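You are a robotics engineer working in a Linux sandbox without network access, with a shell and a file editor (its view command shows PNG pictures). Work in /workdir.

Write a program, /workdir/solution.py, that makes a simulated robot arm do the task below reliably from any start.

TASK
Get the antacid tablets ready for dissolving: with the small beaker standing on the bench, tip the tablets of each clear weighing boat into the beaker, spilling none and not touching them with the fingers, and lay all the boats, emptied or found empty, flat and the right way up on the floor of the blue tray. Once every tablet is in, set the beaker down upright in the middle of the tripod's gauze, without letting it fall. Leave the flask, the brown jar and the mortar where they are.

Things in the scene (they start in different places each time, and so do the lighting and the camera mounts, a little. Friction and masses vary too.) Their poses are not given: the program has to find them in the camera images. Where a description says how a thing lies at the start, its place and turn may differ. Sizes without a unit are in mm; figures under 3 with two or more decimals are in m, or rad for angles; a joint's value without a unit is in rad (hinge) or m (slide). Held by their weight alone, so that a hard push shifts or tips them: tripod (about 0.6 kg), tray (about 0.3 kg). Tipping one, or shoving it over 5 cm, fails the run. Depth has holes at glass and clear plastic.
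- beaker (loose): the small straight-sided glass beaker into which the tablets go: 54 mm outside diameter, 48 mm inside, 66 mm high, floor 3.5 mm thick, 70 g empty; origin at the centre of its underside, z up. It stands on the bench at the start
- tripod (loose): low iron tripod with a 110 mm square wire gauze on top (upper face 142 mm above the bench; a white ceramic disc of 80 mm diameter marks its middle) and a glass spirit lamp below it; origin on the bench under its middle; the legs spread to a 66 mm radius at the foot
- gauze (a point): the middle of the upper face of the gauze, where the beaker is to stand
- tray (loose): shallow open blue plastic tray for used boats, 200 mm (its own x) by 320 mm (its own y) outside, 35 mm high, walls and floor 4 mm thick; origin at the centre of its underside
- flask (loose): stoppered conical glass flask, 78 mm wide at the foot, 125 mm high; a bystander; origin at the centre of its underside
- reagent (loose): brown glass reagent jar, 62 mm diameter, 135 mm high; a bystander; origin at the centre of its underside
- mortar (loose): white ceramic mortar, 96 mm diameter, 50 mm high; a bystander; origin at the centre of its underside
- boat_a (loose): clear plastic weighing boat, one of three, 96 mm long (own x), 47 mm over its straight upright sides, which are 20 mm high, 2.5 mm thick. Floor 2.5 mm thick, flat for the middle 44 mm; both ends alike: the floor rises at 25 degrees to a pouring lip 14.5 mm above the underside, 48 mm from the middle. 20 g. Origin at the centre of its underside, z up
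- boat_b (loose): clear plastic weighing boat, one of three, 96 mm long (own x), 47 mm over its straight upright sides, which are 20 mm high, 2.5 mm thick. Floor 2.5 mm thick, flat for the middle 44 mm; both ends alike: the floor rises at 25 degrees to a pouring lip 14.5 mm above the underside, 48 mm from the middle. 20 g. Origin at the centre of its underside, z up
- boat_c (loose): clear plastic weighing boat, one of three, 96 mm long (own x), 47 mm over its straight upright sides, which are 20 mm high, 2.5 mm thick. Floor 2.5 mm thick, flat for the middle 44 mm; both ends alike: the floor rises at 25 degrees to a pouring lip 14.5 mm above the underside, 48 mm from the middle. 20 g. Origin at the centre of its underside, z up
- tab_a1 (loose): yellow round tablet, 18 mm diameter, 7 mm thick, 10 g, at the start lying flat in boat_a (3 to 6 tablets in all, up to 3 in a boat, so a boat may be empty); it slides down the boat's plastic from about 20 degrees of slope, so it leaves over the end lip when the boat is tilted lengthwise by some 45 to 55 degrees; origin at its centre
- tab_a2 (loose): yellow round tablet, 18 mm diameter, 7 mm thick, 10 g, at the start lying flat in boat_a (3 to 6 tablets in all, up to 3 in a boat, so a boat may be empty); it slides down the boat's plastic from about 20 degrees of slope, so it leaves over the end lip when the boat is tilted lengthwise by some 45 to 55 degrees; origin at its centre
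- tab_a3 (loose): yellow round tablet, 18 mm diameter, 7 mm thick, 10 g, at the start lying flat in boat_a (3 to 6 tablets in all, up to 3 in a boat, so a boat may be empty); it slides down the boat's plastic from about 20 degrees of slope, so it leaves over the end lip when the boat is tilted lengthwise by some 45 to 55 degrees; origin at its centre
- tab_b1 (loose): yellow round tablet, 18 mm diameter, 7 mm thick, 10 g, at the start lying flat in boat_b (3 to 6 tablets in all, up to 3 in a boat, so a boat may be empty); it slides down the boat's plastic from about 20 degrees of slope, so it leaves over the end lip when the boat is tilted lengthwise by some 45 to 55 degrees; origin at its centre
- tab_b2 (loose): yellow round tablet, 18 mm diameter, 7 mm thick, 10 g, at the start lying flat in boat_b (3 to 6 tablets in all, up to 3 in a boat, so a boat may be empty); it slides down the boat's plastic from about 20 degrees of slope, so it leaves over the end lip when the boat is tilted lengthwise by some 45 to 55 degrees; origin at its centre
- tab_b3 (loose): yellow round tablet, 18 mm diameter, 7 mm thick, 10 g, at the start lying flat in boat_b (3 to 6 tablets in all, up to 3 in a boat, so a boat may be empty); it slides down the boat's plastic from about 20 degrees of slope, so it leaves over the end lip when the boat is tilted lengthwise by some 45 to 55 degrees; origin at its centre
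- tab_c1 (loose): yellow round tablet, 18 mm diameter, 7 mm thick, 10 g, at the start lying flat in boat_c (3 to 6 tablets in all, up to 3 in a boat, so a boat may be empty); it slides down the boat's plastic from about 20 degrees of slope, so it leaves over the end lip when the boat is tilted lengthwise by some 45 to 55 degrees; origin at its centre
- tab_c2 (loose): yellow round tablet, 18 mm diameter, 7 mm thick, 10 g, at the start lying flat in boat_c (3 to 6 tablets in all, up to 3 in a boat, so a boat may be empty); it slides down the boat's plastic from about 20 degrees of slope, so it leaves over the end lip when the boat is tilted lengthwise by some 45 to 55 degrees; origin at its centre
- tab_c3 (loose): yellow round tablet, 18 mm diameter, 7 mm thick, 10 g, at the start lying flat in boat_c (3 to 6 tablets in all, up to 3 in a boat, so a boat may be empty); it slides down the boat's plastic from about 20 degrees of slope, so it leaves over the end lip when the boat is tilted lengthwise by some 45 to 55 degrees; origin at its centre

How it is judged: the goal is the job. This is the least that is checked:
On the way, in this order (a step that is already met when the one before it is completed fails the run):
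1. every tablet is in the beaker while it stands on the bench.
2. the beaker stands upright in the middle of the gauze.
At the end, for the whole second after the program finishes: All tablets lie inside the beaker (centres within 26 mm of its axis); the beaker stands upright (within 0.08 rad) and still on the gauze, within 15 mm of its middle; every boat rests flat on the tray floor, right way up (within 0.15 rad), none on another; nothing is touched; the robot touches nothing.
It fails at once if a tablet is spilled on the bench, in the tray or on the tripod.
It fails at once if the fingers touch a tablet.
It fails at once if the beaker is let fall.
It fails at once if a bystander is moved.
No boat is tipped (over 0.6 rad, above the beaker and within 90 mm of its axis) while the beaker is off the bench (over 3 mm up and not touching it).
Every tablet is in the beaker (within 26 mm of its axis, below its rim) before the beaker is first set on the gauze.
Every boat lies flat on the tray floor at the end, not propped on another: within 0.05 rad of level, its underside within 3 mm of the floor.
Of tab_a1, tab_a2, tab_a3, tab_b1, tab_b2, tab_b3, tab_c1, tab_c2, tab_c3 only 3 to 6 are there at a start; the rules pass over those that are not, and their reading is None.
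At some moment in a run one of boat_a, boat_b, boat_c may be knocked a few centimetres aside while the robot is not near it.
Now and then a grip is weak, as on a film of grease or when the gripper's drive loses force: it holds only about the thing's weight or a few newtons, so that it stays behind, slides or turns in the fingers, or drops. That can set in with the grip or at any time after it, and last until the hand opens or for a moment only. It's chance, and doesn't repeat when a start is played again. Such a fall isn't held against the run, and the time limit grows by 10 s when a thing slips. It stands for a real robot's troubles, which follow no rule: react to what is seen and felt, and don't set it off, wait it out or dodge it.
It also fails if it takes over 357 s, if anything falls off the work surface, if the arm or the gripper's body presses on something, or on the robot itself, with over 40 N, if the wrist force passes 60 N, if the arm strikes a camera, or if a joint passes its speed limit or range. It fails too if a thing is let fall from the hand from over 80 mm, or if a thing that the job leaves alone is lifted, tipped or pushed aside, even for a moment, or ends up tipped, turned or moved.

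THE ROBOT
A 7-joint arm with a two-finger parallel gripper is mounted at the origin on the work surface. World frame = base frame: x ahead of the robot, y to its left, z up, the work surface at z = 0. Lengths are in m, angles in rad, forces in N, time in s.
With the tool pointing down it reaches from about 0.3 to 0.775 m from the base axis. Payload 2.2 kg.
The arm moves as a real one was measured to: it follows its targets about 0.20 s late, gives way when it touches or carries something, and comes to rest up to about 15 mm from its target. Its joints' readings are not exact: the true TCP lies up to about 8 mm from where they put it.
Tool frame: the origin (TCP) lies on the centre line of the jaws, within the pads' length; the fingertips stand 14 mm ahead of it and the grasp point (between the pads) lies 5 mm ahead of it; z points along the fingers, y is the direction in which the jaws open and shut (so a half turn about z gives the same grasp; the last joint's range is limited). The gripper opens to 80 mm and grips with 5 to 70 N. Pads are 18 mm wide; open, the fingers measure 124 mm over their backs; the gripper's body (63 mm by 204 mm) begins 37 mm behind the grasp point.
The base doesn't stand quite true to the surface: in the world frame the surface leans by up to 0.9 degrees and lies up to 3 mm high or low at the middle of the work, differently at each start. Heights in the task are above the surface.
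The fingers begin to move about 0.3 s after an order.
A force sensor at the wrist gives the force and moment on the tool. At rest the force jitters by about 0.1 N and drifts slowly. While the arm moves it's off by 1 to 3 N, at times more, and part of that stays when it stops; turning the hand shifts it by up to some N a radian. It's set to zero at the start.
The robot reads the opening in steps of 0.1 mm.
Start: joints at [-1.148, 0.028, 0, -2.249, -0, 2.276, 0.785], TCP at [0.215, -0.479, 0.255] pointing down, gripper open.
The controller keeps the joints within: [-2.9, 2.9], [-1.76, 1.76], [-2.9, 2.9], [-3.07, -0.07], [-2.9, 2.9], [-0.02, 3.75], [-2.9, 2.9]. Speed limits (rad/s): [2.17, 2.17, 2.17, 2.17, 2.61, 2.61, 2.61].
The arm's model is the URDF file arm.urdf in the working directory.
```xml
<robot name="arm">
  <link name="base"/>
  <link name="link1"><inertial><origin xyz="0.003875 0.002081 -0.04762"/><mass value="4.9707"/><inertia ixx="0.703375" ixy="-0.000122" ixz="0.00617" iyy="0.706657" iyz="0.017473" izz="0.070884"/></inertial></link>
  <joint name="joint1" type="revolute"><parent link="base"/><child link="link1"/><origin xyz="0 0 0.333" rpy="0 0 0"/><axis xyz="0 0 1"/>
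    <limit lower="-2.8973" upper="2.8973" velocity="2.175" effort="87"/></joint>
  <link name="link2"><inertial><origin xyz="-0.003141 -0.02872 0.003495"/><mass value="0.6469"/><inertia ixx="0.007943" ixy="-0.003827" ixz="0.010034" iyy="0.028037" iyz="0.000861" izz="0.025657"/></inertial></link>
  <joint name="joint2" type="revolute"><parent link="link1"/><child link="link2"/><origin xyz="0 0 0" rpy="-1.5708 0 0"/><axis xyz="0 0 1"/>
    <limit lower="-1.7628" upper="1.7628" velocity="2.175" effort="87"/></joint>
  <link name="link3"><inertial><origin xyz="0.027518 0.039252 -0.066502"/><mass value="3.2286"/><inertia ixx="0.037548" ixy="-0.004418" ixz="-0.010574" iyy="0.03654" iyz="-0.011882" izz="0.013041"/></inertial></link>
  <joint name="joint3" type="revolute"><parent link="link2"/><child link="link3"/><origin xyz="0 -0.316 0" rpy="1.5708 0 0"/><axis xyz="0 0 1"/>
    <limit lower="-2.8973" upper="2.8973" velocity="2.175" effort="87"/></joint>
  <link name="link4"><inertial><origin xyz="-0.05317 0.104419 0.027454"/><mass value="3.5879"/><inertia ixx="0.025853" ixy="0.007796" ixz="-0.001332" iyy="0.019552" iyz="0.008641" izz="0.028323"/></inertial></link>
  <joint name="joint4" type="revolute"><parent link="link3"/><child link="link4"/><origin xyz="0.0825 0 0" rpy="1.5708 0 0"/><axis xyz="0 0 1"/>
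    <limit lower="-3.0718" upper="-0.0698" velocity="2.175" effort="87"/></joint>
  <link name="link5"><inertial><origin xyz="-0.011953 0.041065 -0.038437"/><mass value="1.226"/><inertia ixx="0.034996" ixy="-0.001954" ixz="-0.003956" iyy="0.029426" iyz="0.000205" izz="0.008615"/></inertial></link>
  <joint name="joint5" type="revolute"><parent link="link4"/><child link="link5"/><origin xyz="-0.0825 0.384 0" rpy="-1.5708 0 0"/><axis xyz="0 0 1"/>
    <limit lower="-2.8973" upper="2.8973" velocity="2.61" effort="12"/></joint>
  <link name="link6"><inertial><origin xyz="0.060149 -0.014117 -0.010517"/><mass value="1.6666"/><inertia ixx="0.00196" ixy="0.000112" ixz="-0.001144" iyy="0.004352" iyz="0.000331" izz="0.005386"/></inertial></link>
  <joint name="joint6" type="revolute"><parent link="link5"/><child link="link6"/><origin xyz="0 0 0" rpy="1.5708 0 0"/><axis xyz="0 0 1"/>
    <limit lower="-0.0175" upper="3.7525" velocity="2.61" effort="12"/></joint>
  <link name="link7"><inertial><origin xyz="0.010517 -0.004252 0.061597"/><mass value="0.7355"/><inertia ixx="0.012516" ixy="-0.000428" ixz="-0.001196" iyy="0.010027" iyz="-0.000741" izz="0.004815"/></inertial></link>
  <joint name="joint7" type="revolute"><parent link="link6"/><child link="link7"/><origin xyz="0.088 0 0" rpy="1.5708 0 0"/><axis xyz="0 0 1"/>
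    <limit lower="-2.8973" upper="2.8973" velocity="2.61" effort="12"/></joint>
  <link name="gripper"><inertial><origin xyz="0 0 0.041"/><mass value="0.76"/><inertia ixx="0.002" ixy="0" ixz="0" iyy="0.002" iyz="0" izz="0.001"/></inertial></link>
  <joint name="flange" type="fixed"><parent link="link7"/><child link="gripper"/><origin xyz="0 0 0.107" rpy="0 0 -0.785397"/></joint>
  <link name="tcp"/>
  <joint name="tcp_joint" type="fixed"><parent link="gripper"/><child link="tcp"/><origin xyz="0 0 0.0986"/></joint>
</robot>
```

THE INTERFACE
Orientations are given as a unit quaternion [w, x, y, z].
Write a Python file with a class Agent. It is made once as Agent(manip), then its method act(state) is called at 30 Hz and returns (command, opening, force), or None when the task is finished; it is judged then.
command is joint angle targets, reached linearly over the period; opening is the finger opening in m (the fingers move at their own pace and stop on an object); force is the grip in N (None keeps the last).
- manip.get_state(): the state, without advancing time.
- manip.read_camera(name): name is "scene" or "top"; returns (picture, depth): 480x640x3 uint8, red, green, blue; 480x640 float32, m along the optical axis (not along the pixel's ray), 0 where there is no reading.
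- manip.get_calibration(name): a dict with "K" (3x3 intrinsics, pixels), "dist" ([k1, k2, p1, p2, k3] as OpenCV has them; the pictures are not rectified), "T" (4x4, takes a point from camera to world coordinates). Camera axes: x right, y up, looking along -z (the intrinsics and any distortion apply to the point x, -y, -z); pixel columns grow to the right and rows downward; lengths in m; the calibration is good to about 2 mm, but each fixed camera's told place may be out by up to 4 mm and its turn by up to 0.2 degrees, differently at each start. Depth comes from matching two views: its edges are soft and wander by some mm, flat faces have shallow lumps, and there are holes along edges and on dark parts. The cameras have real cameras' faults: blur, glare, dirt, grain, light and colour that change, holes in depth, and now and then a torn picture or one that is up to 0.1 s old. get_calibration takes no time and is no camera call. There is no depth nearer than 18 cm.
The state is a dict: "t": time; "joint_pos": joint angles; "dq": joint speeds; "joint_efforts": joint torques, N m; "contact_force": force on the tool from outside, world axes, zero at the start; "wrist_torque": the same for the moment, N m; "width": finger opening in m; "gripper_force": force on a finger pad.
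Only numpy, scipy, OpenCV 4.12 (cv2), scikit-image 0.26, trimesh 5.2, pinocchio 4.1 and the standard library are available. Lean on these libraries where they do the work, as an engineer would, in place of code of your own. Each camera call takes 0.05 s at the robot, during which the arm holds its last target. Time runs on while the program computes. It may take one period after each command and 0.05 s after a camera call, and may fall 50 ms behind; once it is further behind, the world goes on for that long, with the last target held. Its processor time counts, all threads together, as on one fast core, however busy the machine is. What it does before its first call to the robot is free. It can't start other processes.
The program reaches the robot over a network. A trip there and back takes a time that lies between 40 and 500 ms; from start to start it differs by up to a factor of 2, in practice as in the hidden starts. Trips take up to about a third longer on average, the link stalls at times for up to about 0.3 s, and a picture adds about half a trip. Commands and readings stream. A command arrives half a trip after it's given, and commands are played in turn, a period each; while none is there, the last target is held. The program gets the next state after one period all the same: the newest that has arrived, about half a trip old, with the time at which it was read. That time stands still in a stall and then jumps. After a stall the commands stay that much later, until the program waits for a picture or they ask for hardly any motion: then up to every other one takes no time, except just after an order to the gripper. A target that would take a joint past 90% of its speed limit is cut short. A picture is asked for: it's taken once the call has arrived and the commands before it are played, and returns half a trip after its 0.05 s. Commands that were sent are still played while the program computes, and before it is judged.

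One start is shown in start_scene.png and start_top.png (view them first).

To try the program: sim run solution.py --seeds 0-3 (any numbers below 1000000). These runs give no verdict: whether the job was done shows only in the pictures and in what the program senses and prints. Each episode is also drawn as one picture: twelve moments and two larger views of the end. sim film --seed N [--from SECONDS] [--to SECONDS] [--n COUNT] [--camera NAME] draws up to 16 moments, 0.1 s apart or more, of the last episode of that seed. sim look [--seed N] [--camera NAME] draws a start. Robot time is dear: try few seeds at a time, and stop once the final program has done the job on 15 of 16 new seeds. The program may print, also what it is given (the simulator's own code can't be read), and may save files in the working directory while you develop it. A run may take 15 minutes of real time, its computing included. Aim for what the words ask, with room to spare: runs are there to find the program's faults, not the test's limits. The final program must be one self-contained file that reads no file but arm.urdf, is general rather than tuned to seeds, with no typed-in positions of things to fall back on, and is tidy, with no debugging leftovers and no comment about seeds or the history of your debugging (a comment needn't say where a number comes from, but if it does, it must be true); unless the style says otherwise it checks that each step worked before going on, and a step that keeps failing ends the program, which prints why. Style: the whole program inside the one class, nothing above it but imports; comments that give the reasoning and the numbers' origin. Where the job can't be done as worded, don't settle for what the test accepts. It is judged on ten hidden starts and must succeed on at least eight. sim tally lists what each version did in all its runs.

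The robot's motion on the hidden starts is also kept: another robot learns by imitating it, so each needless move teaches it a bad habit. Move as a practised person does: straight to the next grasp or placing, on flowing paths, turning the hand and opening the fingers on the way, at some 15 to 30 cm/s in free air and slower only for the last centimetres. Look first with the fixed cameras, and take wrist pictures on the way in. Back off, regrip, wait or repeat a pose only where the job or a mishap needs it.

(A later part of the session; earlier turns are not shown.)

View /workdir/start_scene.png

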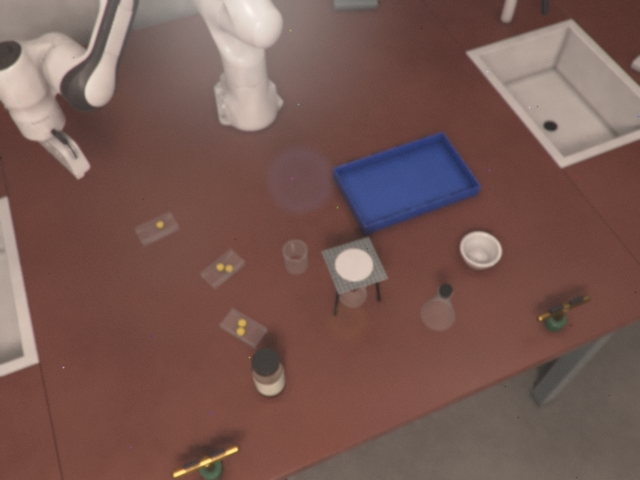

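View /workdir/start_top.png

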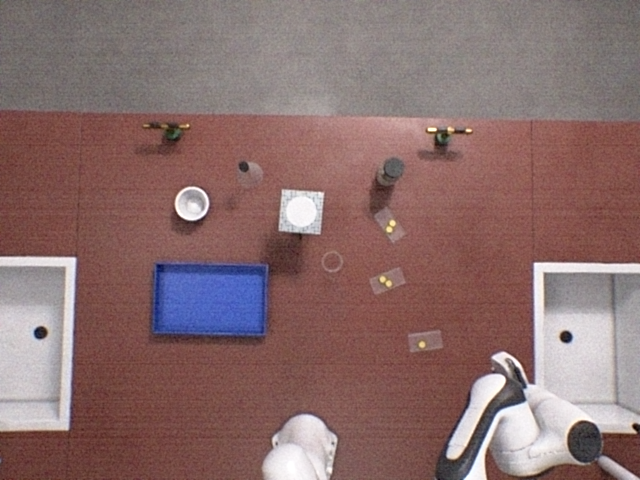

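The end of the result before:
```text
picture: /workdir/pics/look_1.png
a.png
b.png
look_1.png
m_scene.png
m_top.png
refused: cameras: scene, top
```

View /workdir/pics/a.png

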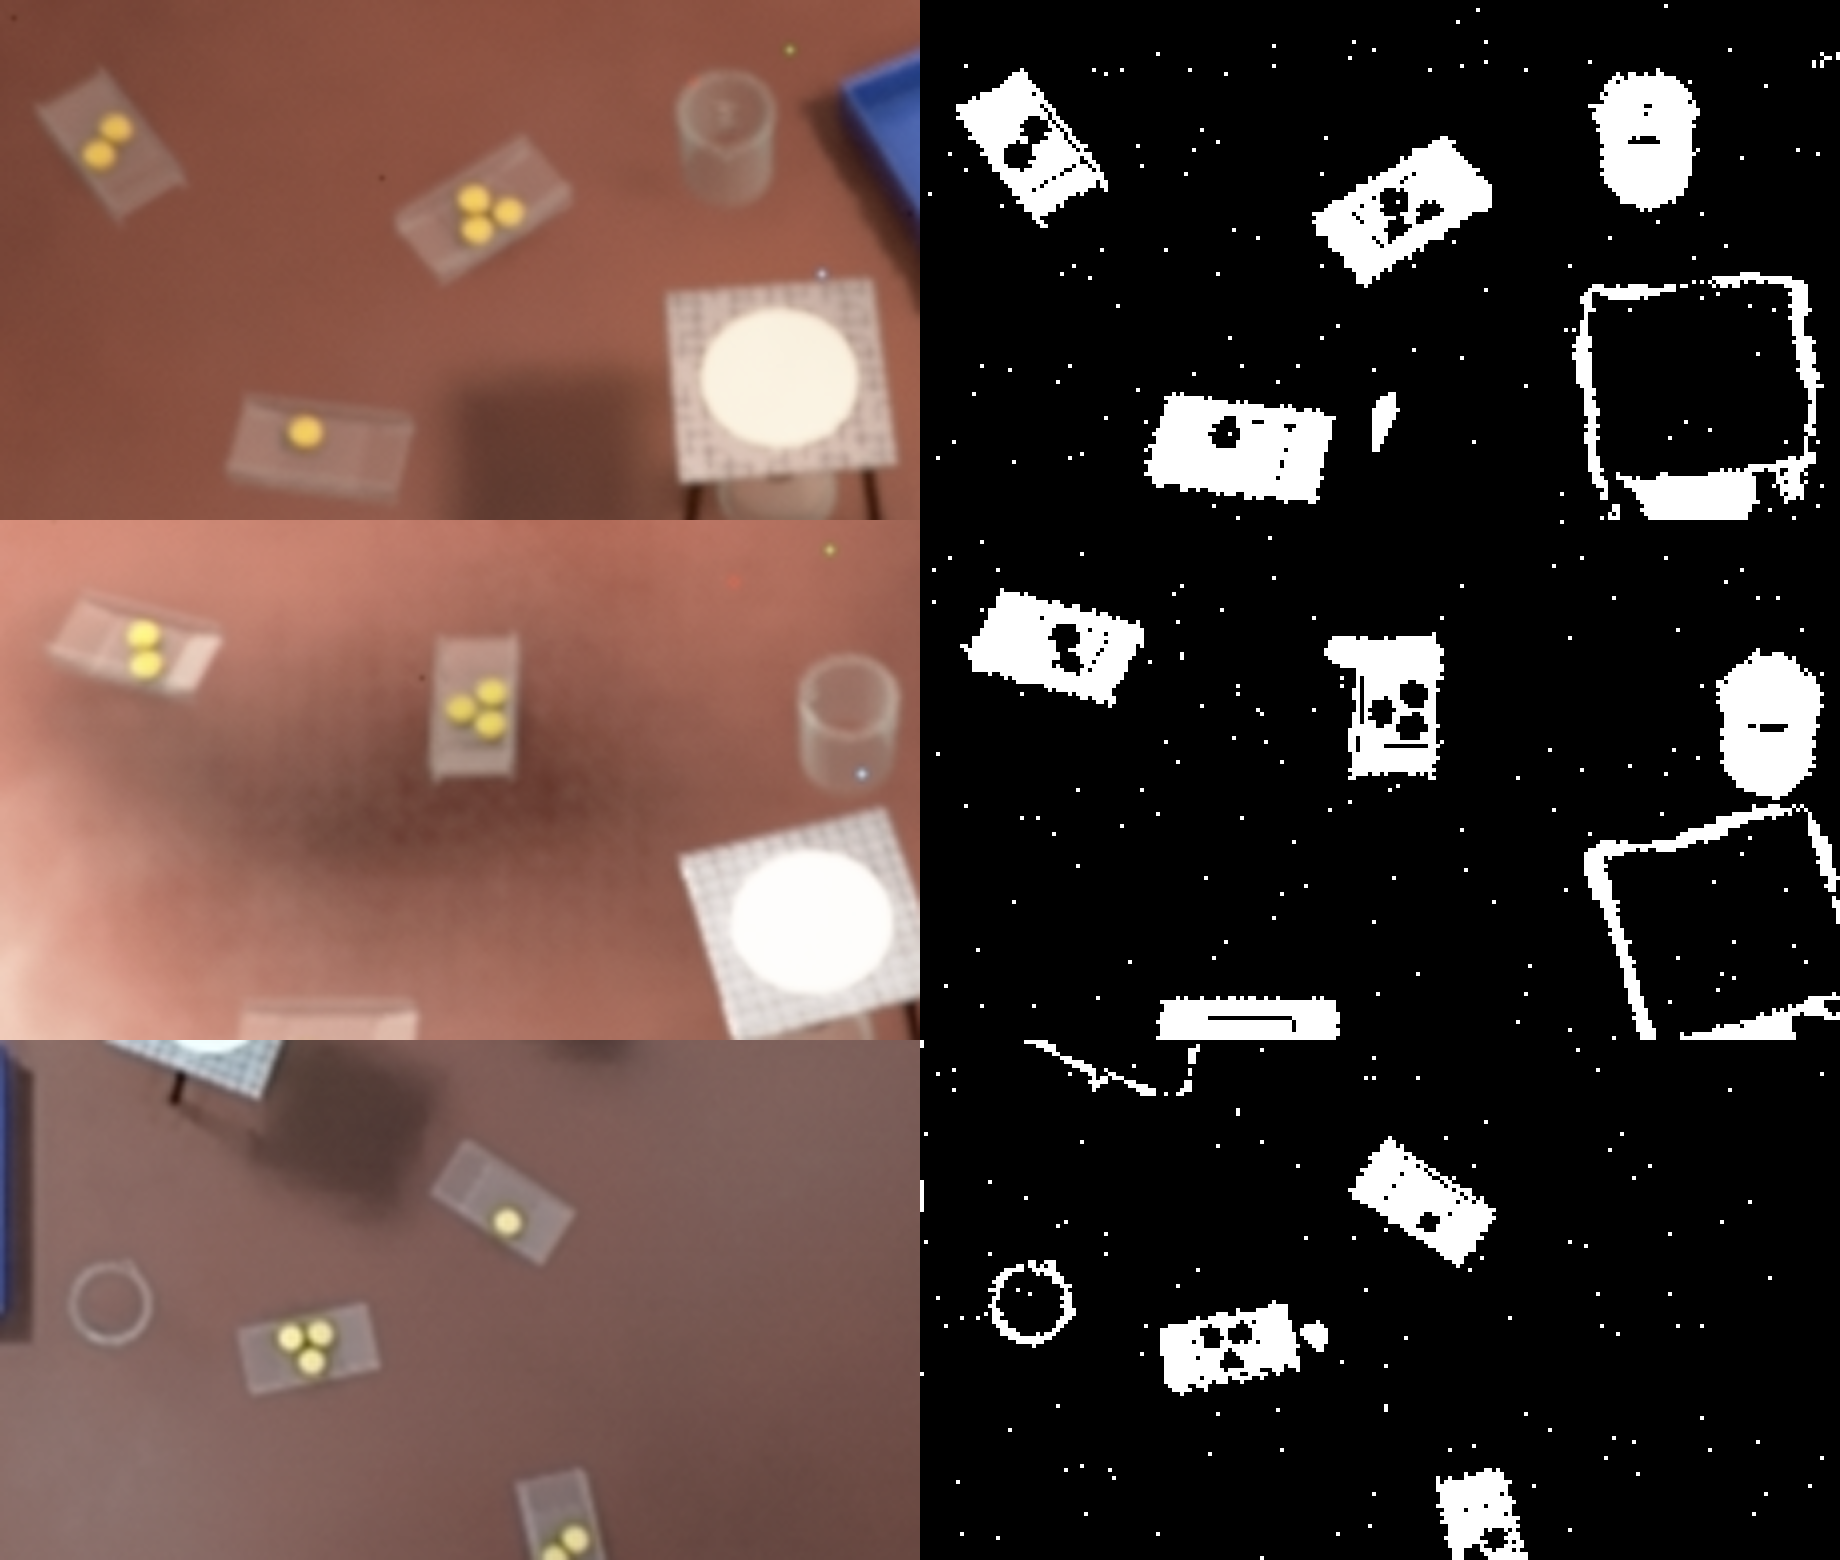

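```bash
cd /workdir; sed -i 's/range(6)/range(2)/' dev/cap.py; sim run dev/cap.py --seeds 12-41 | grep -c ran; ls data/cap_* | wc -l; python3 - <<'E'
import glob,os
for i,f in enumerate(sorted(glob.glob('data/cap_*'))): os.rename(f,f'data/s{12+i}.pkl')
E
cat > dev/m.py <<'E'
import pickle,numpy as np,cv2
ims=[cv2.putText(np.ascontiguousarray(pickle.load(open(f'data/s{i}.pkl','rb'))['top'][0][0][110:380,130:510,::-1]),str(i),(5,20),0,.7,(0,255,0),2) for i in range(12,42)]
cv2.imwrite(f'pics/a.png',np.vstack([np.hstack(ims[i*5:i*5+5]) for i in range(6)]))
E
python3 dev/m.py
```

View /workdir/pics/a.png

```text
30
30
```

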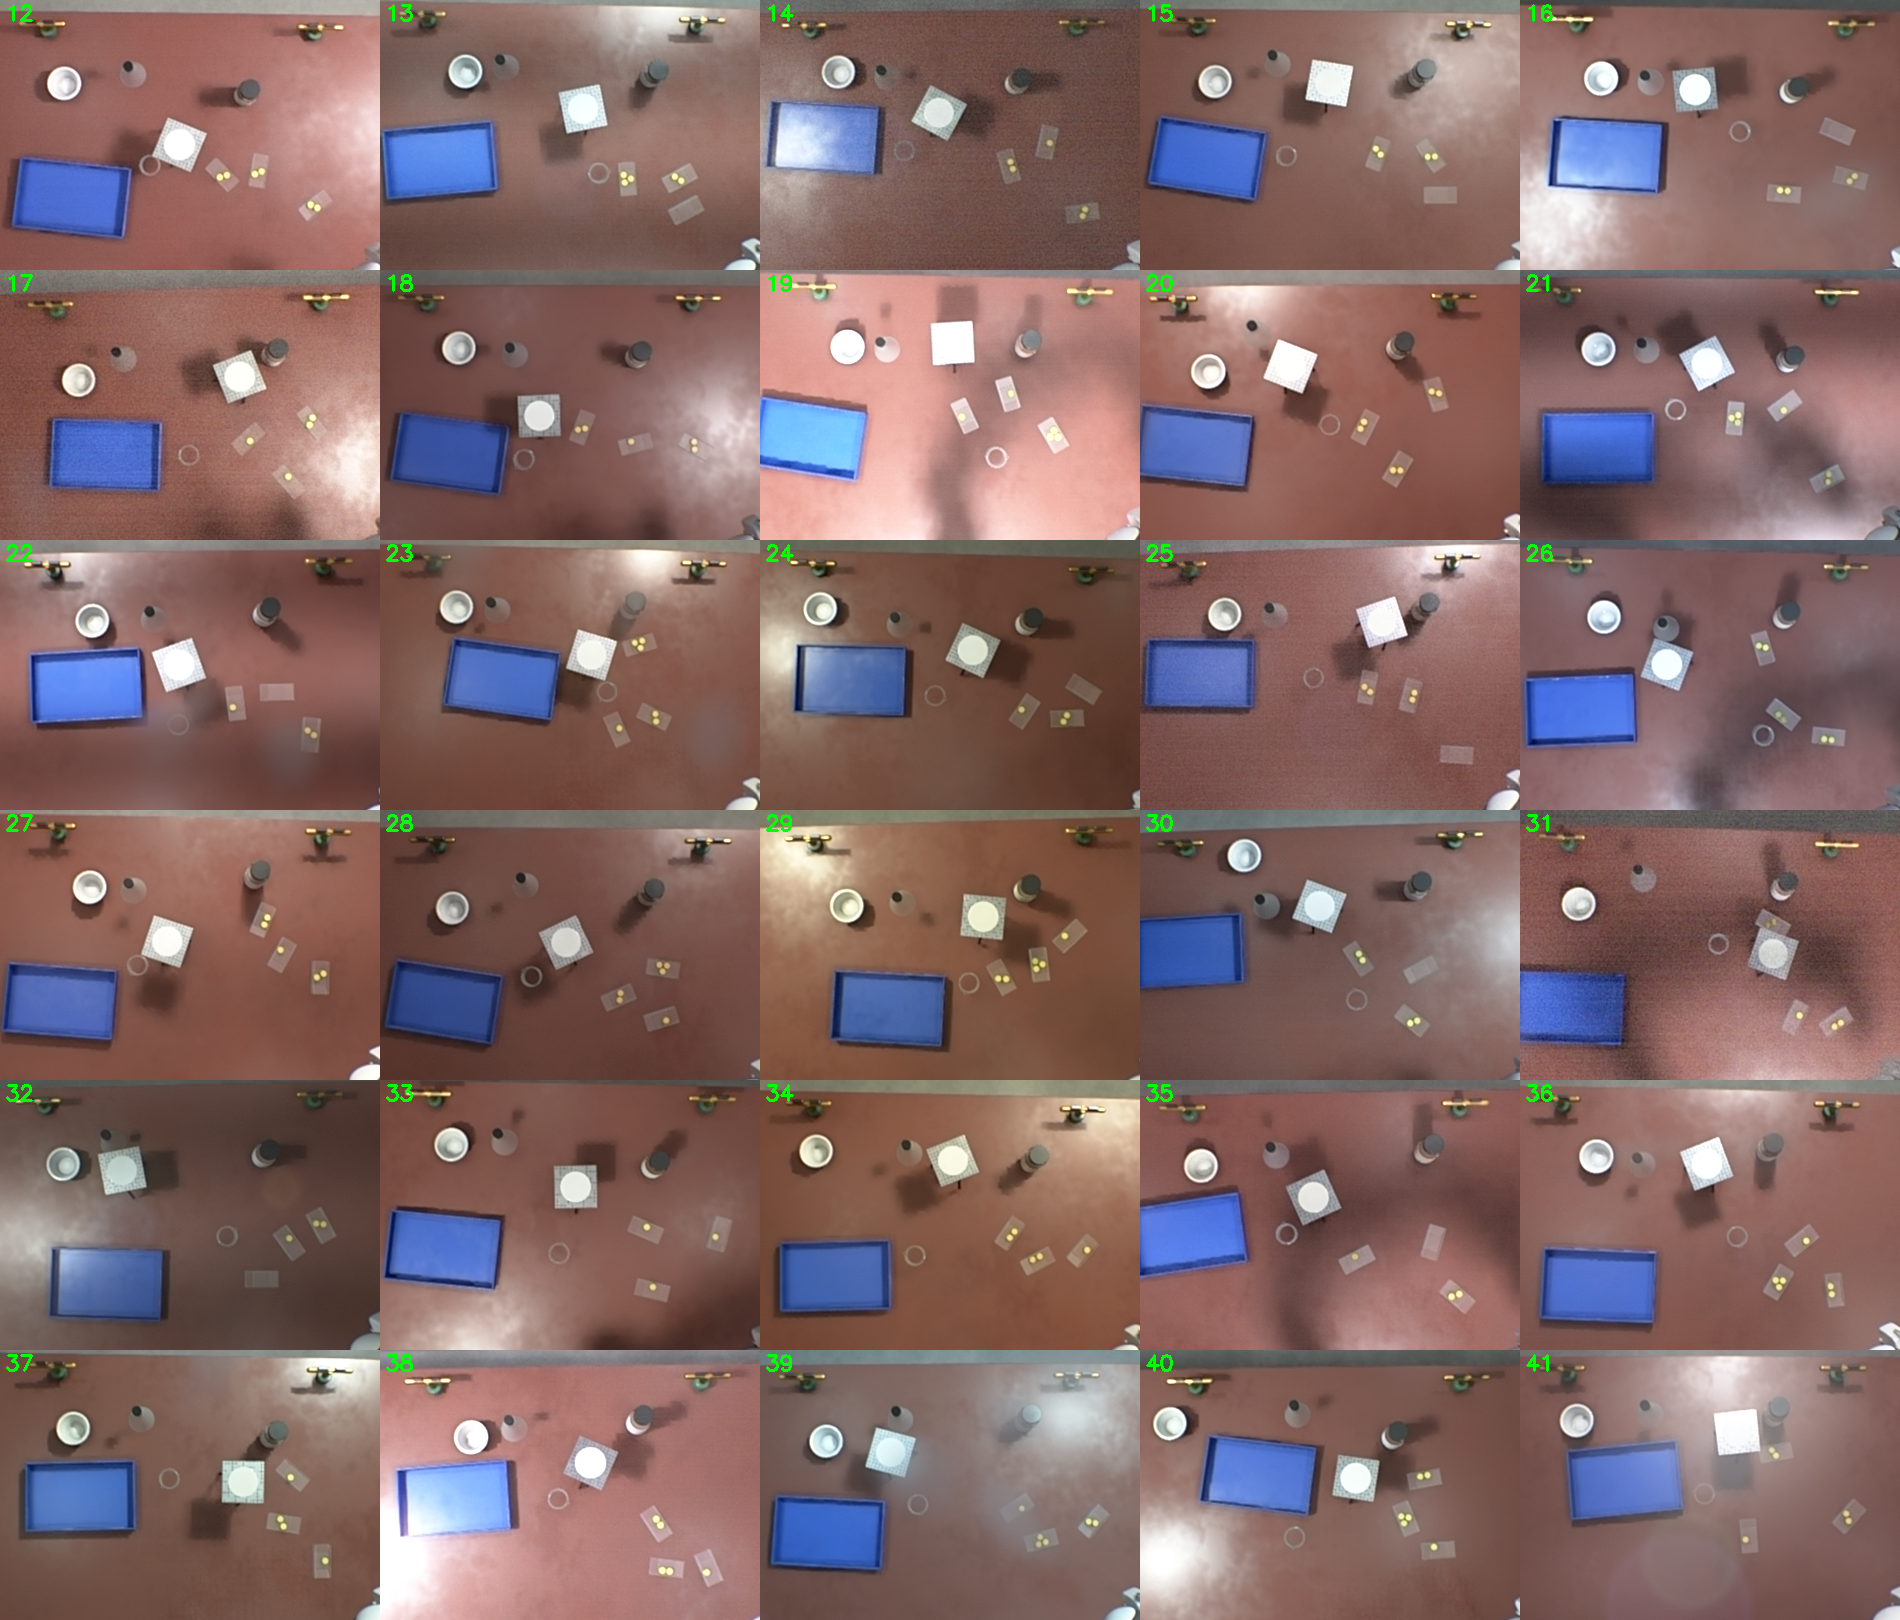

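```bash
cd /workdir; cat > dev/p_vision.py <<'E'
    # ------------------------------------------------------------------ cameras

    def setup_cameras(self):
        """Keep each camera's model, with OpenCV's axes and one ray (at unit depth) per pixel."""
        pixels = np.mgrid[:480, :640][::-1].reshape(2, -1).T.astype(np.float32)
        self.cams = {}
        for name in ("top", "scene"):
            cal = self.manip.get_calibration(name)
            K, dist = np.array(cal["K"], float), np.array(cal["dist"], float)
            xy = cv2.undistortPoints(pixels[:, None], K, dist).reshape(480, 640, 2)
            self.cams[name] = SimpleNamespace(
                K=K, dist=dist, T=np.array(cal["T"]) @ np.diag([1.0, -1, -1, 1]), depth_gain=1.0,
                rays=np.dstack([xy, np.ones((480, 640), np.float32)]))

    @staticmethod
    def project(cam, points):
        """Pixels and depths of points. Written out because cv2.projectPoints also makes Jacobians."""
        p = (points - cam.T[:3, 3]) @ cam.T[:3, :3]
        xy = p[..., :2] / p[..., 2:]
        r2 = (xy ** 2).sum(-1, keepdims=True)
        radial = 1 + r2 * (cam.dist[0] + r2 * (cam.dist[1] + r2 * cam.dist[4]))
        return xy * radial * cam.K.diagonal()[:2] + cam.K[:2, 2], p[..., 2]

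    @staticmethod
    def cloud(cam, depth):
        T = cam.T.astype(np.float32)
        return cv2.transform(cam.rays * (depth * np.float32(cam.depth_gain))[..., None], T[:3])

    def grab(self, name, frames=1):
        """Picture and depth. Stray holes differ between frames, so a second frame fills them."""
        shots = [self.manip.read_camera(name) for _ in range(frames)]
        depths = np.array([depth for _, depth in shots])
        depth = depths.sum(0) / np.maximum((depths > 0).sum(0), 1)
        return np.mean([rgb for rgb, _ in shots], 0, dtype=np.float32), depth.astype(np.float32)

    def view(self, name, rgb, depth):
        cam = self.cams[name]
        hole = depth == 0
        xyz = self.cloud(cam, depth)
        xyz[hole] = 0
        return SimpleNamespace(cam=cam, rgb=rgb, hole=hole, xyz=xyz, depth=depth * cam.depth_gain)

    def look(self, names=("top", "scene"), frames=1):
        return [self.view(name, *self.grab(name, frames)) for name in names]

    def level_bench(self, shots):
        """Move to the bench's frame (z = 0 on it, z along gravity), in which all else is done.

        Depth shows the bench's lean well, but its scale is out by some mm at this range, so the
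        bench's height is taken as nominal in the middle of the work and depth is scaled to fit.
        """
        slopes = []
        for name, (_, depth) in shots.items():
            cam = self.cams[name]
            p = self.cloud(cam, depth)[::4, ::4][depth[::4, ::4] > 0].astype(float)
            p = p[(np.abs(p - self.MIDDLE) < [0.33, 0.5, 0.03]).all(1)] - self.MIDDLE
            A = np.c_[p[:, :2], np.ones(len(p))]
            keep = np.ones(len(p), bool)
            for _ in range(4):
                plane = np.linalg.lstsq(A[keep], p[keep, 2], rcond=None)[0]
                error = np.abs(A @ plane - p[:, 2])
                keep = error < 3 * np.median(error)
            slopes.append(plane[:2])
            cam.depth_gain = cam.T[2, 3] / (cam.T[2, 3] - plane[2])
        sx, sy = np.mean(slopes, 0)
        R = pin.exp3(np.array([-sy, sx, 0.0]))
        self.base = self.pose(self.MIDDLE - R @ self.MIDDLE, R)
        for cam in self.cams.values():
            cam.T = self.base @ cam.T

    # ------------------------------------------------------------------ finding things

    def plan_view(self, view, image, height):
        """The image laid on the bench grid, right for whatever is at the given height."""
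        uv, _ = self.project(view.cam, self.grid + np.float32([0, 0, height]))
        return cv2.remap(image.astype(np.float32), uv.astype(np.float32), None, cv2.INTER_LINEAR)

    def slab(self, views, low, high):
        """Grid cells in which a camera finds a surface between two heights."""
        maps = [self.plan_view(v, (v.xyz[..., 2] > low) & (v.xyz[..., 2] < high), (low + high) / 2)
                for v in views]
        return np.mean(maps, 0)

    def kernel_axes(self, reach, yaw=0.0):
        n = int(reach / self.CELL) + 1
        x, y = np.mgrid[-n:n + 1, -n:n + 1] * self.CELL
        return x * np.cos(yaw) + y * np.sin(yaw), y * np.cos(yaw) - x * np.sin(yaw)

    @staticmethod
    def contrast(image, inside, outside):
        """Mean over one region less the mean over another, for every place of the pair."""
        kernel = inside / inside.sum() - outside / outside.sum()
        return cv2.filter2D(image, -1, kernel.astype(np.float32), borderType=cv2.BORDER_CONSTANT)

    def match_rectangle(self, image, length, width, yaws, border=0.009):
        """Best contrast of a rectangle against its border in each cell, and the yaw that gave it."""
        scores = []
        for yaw in yaws:
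            x, y = self.kernel_axes(np.hypot(length, width) / 2 + border, yaw)
            beyond = np.maximum(np.abs(x) - length / 2, np.abs(y) - width / 2)
            scores.append(self.contrast(image, (beyond < 0) & (beyond > -1.5 * border),
                                        (beyond > 0) & (beyond < border)))
        return np.max(scores, 0), yaws[np.argmax(scores, 0)]

    def near(self, place, radius):
        return np.hypot(self.grid[..., 0] - place[0], self.grid[..., 1] - place[1]) < radius

    def peak(self, score):
        cell = np.unravel_index(np.argmax(score), score.shape)
        return self.grid[cell].astype(float), cell

    def outline(self, cam, parts, T, box):
        """Anti-aliased silhouette of convex parts at pose T within a pixel box (drawn 4x finer)."""
        u0, v0, u1, v1 = box
        fine = np.zeros((4 * (v1 - v0), 4 * (u1 - u0)), np.uint8)
        for uv in self.project(cam, self.carry_points(T, parts))[0]:
            corners = np.rint(((uv - [u0, v0]) * 4 + 1.5) * 16).astype(np.int32)
            cv2.fillConvexPoly(fine, cv2.convexHull(corners), 255, shift=4)
        return cv2.resize(fine, (u1 - u0, v1 - v0), interpolation=cv2.INTER_AREA) / np.float32(255)

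    def window(self, cam, parts, T, pad):
        uv, depth = self.project(cam, self.carry_points(T, parts).reshape(-1, 3))
        low = np.clip(uv.min(0) - pad, 0, [630, 470]).astype(int)
        high = np.clip(uv.max(0) + pad, low + 8, [640, 480]).astype(int)
        return (*low, *high), np.s_[low[1]:high[1], low[0]:high[0]], depth.min()

    @staticmethod
    def grow(mask, pixels):
        disc = cv2.getStructuringElement(cv2.MORPH_ELLIPSE, (2 * pixels + 1,) * 2)
        return cv2.dilate(mask.astype(np.uint8), disc) > 0

    def evidence(self, view, parts, T, others=(), pad=12):
        """Around a clear thing: where depth has holes, and which pixels can tell anything.

        Pixels can't where something nearer hides it (edges have a fringe of holes of their own)
        or where another known thing is.
        """
        box, crop, nearest = self.window(view.cam, parts, T, pad)
        hole = view.hole[crop]
        blind = self.grow(~hole & (view.depth[crop] < nearest - 0.015), 4)
        for other_parts, other_T in others:
            blind |= self.grow(self.outline(view.cam, other_parts, other_T, box) > 0, 1)
        return SimpleNamespace(cam=view.cam, box=box, seen=hole.astype(np.float32), weight=~blind)

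    def fit(self, clues, parts, place, steps, blurs=(2.5, 1.0), stiffness=0.02):
        """Fit a silhouette to the clues, coarse to fine.

        place(x) gives the pose; steps are sizes of x that shift the outline by about half a
        pixel. A weak pull to x = 0 holds whatever the pictures leave open.
        Returns x and the overlap (intersection over union) along the outline.
        """
        def residuals(n, blur):
            T = place(n * steps)
            parts_of = [cv2.GaussianBlur((self.outline(c.cam, parts, T, c.box) - c.seen) * c.weight,
                                         (0, 0), blur)[::2, ::2].ravel() for c in clues]
            return np.concatenate(parts_of + [stiffness * n])

        steps = np.asarray(steps, float)
        n = np.zeros(len(steps))
        for blur in blurs:
            def jacobian(n, blur):
                return np.transpose([residuals(n + e, blur) - residuals(n - e, blur)
                                     for e in np.eye(len(n)) / 2])
            start = n
            n = start + least_squares(lambda d: residuals(start + d, blur), 0 * n,
                                      lambda d: jacobian(start + d, blur), method="lm",
                                      x_scale=1.0, xtol=0.03, ftol=3e-3, max_nfev=8).x
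        return n * steps, self.overlap(clues, parts, place(n * steps))

    def overlap(self, clues, parts, T):
        both = either = 0
        for c in clues:
            model = self.outline(c.cam, parts, T, c.box) > 0.5
            band = self.grow(model, 3) & self.grow(~model, 3) & c.weight
            both += (band & model & (c.seen > 0.5)).sum()
            either += (band & (model | (c.seen > 0.5))).sum()
        return both / (either + 20)

    def fit_standing(self, views, parts, T, others=(), turns=True):
        """Refine the place (and yaw) of a clear thing that stands level."""
        def place(x):
            return self.pose([x[0], x[1], 0]) @ T @ self.flat([0, 0, 0], x[2] if turns else 0)
        clues = [self.evidence(v, parts, T, others) for v in views]
        x, quality = self.fit(clues, parts, place, [0.001, 0.001, 0.03][:3 if turns else 2])
        return place(x), quality

    def clear_map(self, views, height):
        """Grid of +1 at clear things, -1 at the bare bench or tray, 0 where both views are hidden."""
        total = weight = 0
        for v in views:
            visible = ~self.grow(v.xyz[..., 2] > 0.045, 4)
            total = total + self.plan_view(v, visible * (2.0 * v.hole - 1), height)
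            weight = weight + self.plan_view(v, visible, height)
        return total / np.maximum(weight, 1)

    def find_boats(self, views, count):
        """Poses of up to count level boats on the bench or in the tray, clearest first."""
        score, yaw = self.match_rectangle(self.clear_map(views, 0.012), 0.096, 0.050,
                                          np.arange(12) * np.pi / 12)
        for place, radius in self.bystanders + [(self.gauze[:3, 3], 0.05)]:
            score[self.near(place, radius + 0.015)] = 0
        others = [] if self.beaker is None else [(self.beaker_parts, self.beaker)]
        found = []
        for _ in range(count + 2):
            place, cell = self.peak(score)
            if len(found) == count or score[cell] < 0.5:
                break
            score[self.near(place, 0.045)] = 0
            place[2] = self.TRAY_FLOOR if self.in_tray(place) else 0
            T, quality = self.fit_standing(views, self.boat_parts, self.flat(place, yaw[cell]), others)
            if quality > 0.65:
                found.append(T)
                others = others + [(self.boat_parts, T)]
        return found

    def find_beaker(self, views, boats):
        """The beaker's wall is a ring of holes at every height, in both views."""
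        r = np.hypot(*self.kernel_axes(0.042))
        score = 0
        for height in (0.01, 0.035, 0.06):
            score = score + self.contrast(self.clear_map(views, height), np.abs(r - 0.0255) < 0.003,
                                          np.abs(r - 0.038) < 0.004)
        keep_out = self.bystanders + [(T[:3, 3], 0.025) for T in boats + [self.gauze]]
        for place, radius in keep_out:
            score[self.near(place, radius + 0.02)] = -9
        return self.fit_standing(views, self.beaker_parts, self.flat(self.peak(score)[0]),
                                 [(self.boat_parts, T) for T in boats], turns=False)

    def fit_opaque(self, views, masks, parts, T, hidden_above):
        def place(x):
            return self.pose([x[0], x[1], 0]) @ T @ self.flat([0, 0, 0], x[2])
        clues = []
        for view, mask in zip(views, masks):
            box, crop, _ = self.window(view.cam, parts, T, 8)
            clues.append(SimpleNamespace(cam=view.cam, box=box, seen=mask[crop].astype(np.float32),
                                         weight=~self.grow(view.xyz[crop][..., 2] > hidden_above, 4)))
        x, quality = self.fit(clues, parts, place, [0.001, 0.001, 0.015], blurs=(2.5,))
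        return place(x), quality

    def find_tray(self, views):
        masks = [v.rgb[..., 2] > 1.15 * v.rgb[..., 0] + 5 for v in views]
        blue = np.max([self.plan_view(v, m & (np.abs(v.xyz[..., 2]) < 0.06), 0.02)
                       for v, m in zip(views, masks)], 0).astype(np.uint8)
        blue = cv2.morphologyEx(blue, cv2.MORPH_OPEN, np.ones((3, 3), np.uint8))
        contours, _ = cv2.findContours(blue, cv2.RETR_EXTERNAL, cv2.CHAIN_APPROX_SIMPLE)
        if not contours:
            raise RuntimeError("the tray is not to be seen")
        corners = cv2.boxPoints(cv2.minAreaRect(max(contours, key=cv2.contourArea)))[:, ::-1] * self.CELL
        side = min(corners[1] - corners[0], corners[2] - corners[1], key=np.linalg.norm)
        T = self.flat(self.grid[0, 0] + [*corners.mean(0), 0], np.arctan2(side[1], side[0]))
        return self.fit_opaque(views, masks, self.box([0, 0, 0.0175], [0.1, 0.16, 0.0175])[None], T, 0.07)

    def find_gauze(self, views):
        """The one 110 mm square at the gauze's height. Depth loses a strip along its edge, so
        the fit counts the holes next to it as half its own."""
        level = self.slab(views, self.GAUZE_Z - 0.017, self.GAUZE_Z + 0.017)
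        score, yaw = self.match_rectangle(level, 0.11, 0.11, np.arange(6) * np.pi / 12, 0.02)
        place, cell = self.peak(score)
        masks = []
        for v in views:
            face = np.abs(v.xyz[..., 2] - self.GAUZE_Z) < 0.03
            face = binary_fill_holes(face)
            masks.append(face + 0.5 * (self.grow(face, 2) & ~face & v.hole))
        T = self.flat(place + [0, 0, self.GAUZE_Z], yaw[cell])
        return self.fit_opaque(views, masks, self.box([0, 0, -0.001], [0.055, 0.055, 0.001])[None], T, 0.2)

    def find_bystanders(self, views):
        """Places of the jar and the flask (by lid and stopper) and of the mortar (by its rim)."""
        r = np.hypot(*self.kernel_axes(0.066))
        x, y, _ = np.moveaxis(self.carry_points(np.linalg.inv(self.gauze), self.grid), -1, 0)
        free = np.maximum(np.abs(x), np.abs(y)) > 0.062
        found = []
        for low, high, inner, outer, radius, height in (
                (0.120, 0.150, 0.0, 0.022, 0.031, 0.135),
                (0.110, 0.140, 0.0, 0.010, 0.039, 0.125),
                (0.030, 0.065, 0.034, 0.048, 0.048, 0.050)):
            score = self.contrast(self.slab(views, low, high) * free, (r >= inner) & (r < outer),
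                                  (r > outer + 0.008) & (r < outer + 0.016))
            place, cell = self.peak(score.astype(np.float32))
            if score[cell] < 0.15:
                raise RuntimeError("a bystander is not to be seen, so no path is safe")
            free &= ~self.near(place, radius + 0.01)
            found.append((place, radius, height))
            self.dbg.append(round(float(score[cell]),2))
        return found

    def in_tray(self, place):
        return (np.abs(self.carry_points(np.linalg.inv(self.tray), place)[:2]) < [0.1, 0.16]).all()
E
cat > dev/t1.py <<'E'
import pickle,numpy as np,cv2,time,pinocchio as pin,itertools,sys
from types import SimpleNamespace
from scipy.optimize import least_squares
from scipy.ndimage import binary_fill_holes
cv2.setNumThreads(1)
src='''class A:
    MIDDLE=np.array([.5,0,0]);CELL=.003;GAUZE_Z=.142;TRAY_FLOOR=.004
    @staticmethod
    def pose(p,R=np.eye(3)):
        T=np.eye(4);T[:3,:3]=R;T[:3,3]=p;return T
    def flat(s,p,yaw=0.): return s.pose(p,pin.utils.rotate('z',yaw))
    @staticmethod
    def carry_points(T,p): return p@T[:3,:3].T+T[:3,3]
    @staticmethod
    def box(c,h): return np.array(list(itertools.product((-1,1),repeat=3)))*h+c
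'''+open('dev/p_vision.py').read()
exec(src)
class M:
    def __init__(s,d): s.d=d;s.i={'top':0,'scene':0}
    def get_calibration(s,n): return s.d['cal'][n]
    def read_camera(s,n): s.i[n]+=1; return s.d[n][(s.i[n]-1)%len(s.d[n])]
out={};ims=[]
for i in range(42):
    a=A();a.dbg=[];a.manip=M(pickle.load(open(f'data/s{i}.pkl','rb')));a.setup_cameras()
    x,y=np.meshgrid(np.arange(.22,.88,.003),np.arange(-.52,.58,.003),indexing='ij');a.grid=np.dstack([x,y,0*x]).astype(np.float32)
    ramp=lambda s:np.array([[s*x,y,z] for x,z in((.022,0),(.022,.0025),(.048,.0145),(.048,.012)) for y in(-.022,.022)])
    a.boat_parts=np.array([a.box([0,s*.02225,.01],[.048,.00125,.01]) for s in(1,-1)]+[a.box([0,0,.00125],[.022,.022,.00125]),ramp(1),ramp(-1)])
    an=np.linspace(0,2*np.pi,17)
    a.beaker_parts=np.array([[[r*np.cos(t),r*np.sin(t),z] for t in an[k:k+2] for r in(.024,.0275) for z in(0,.066)] for k in range(16)])
    t=time.process_time()
    sh={n:a.grab(n,2) for n in a.cams};a.level_bench(sh);V=[a.view(n,*sh[n]) for n in sh]
    a.gauze,qg=a.find_gauze(V);a.tray,qt=a.find_tray(V);by=a.find_bystanders(V);a.bystanders=[b[:2] for b in by];a.beaker=None
    t1=time.process_time()
    B=a.find_boats(V,3);t2=time.process_time();a.beaker,qb=a.find_beaker(V,B);t3=time.process_time()
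    D=[];Q=[]
    for T,parts in [(b,a.boat_parts) for b in B]+[(a.beaker,a.beaker_parts)]:
        oth=[(p,b) for b,p in [(b,a.boat_parts) for b in B]+[(a.beaker,a.beaker_parts)] if b is not T]
        r=[a.fit_standing([v],parts,T,oth,parts is a.boat_parts) for v in V];D.append((r[1][0]-r[0][0])[:2,3]*1e3);Q+=[r[0][1],r[1][1]]
    print(i,len(B),'%.2f %.2f %.2f'%(qg,qt,qb),a.dbg,np.round(Q,2),np.round(D,1).tolist(),'%.2f %.2f %.2f'%(t1-t,t2-t1,t3-t2))
    out[i]=dict(boats=B,beaker=a.beaker,gauze=a.gauze,tray=a.tray,by=by,base=a.base)
    im=cv2.resize(V[0].rgb.astype(np.uint8)[:,:,::-1],None,fx=2,fy=2);c=V[0].cam
    def dr(P):
        cv2.polylines(im,[cv2.convexHull(np.rint((a.project(c,P.reshape(-1,3))[0]*2+.5)*16).astype(np.int32))],True,(0,255,0),1,cv2.LINE_AA,4)
    for b in B: dr(a.carry_points(b,a.boat_parts))
    dr(a.carry_points(a.beaker,a.beaker_parts));dr(a.carry_points(a.gauze,a.box([0,0,0],[.055,.055,0])));dr(a.carry_points(a.tray,a.box([0,0,.0175],[.1,.16,.0175])))
    for p,r,h in by: dr(np.array([[p[0]+r*np.cos(t),p[1]+r*np.sin(t),z] for t in an for z in(0,h)]))
    ims.append(cv2.resize(im[240:740,240:1000],None,fx=.65,fy=.65,interpolation=cv2.INTER_AREA))
pickle.dump(out,open('data/layouts.pkl','wb'))
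ims+=ims[:6]
for k in range(2): cv2.imwrite(f'pics/{"ab"[k]}.png',np.vstack([np.hstack(ims[k*24+j*4:k*24+j*4+4]) for j in range(6)]))
E
OMP_NUM_THREADS=1 python3 dev/t1.py
```

```text
Traceback (most recent call last):
  File "/workdir/dev/t1.py", line 32, in <module>
    a.gauze,qg=a.find_gauze(V);a.tray,qt=a.find_tray(V);by=a.find_bystanders(V);a.bystanders=[b[:2] for b in by];a.beaker=None
                                         ~~~~~~~~~~~^^^
  File "<string>", line 260, in find_tray
  File "<string>", line 6, in flat
Boost.Python.ArgumentError: Python argument types in
    None.rotate(str, numpy.float32)
did not match C++ signature:
    rotate(std::__cxx11::basic_string<char, std::char_traits<char>, std::allocator<char> > axis, double angle)
```

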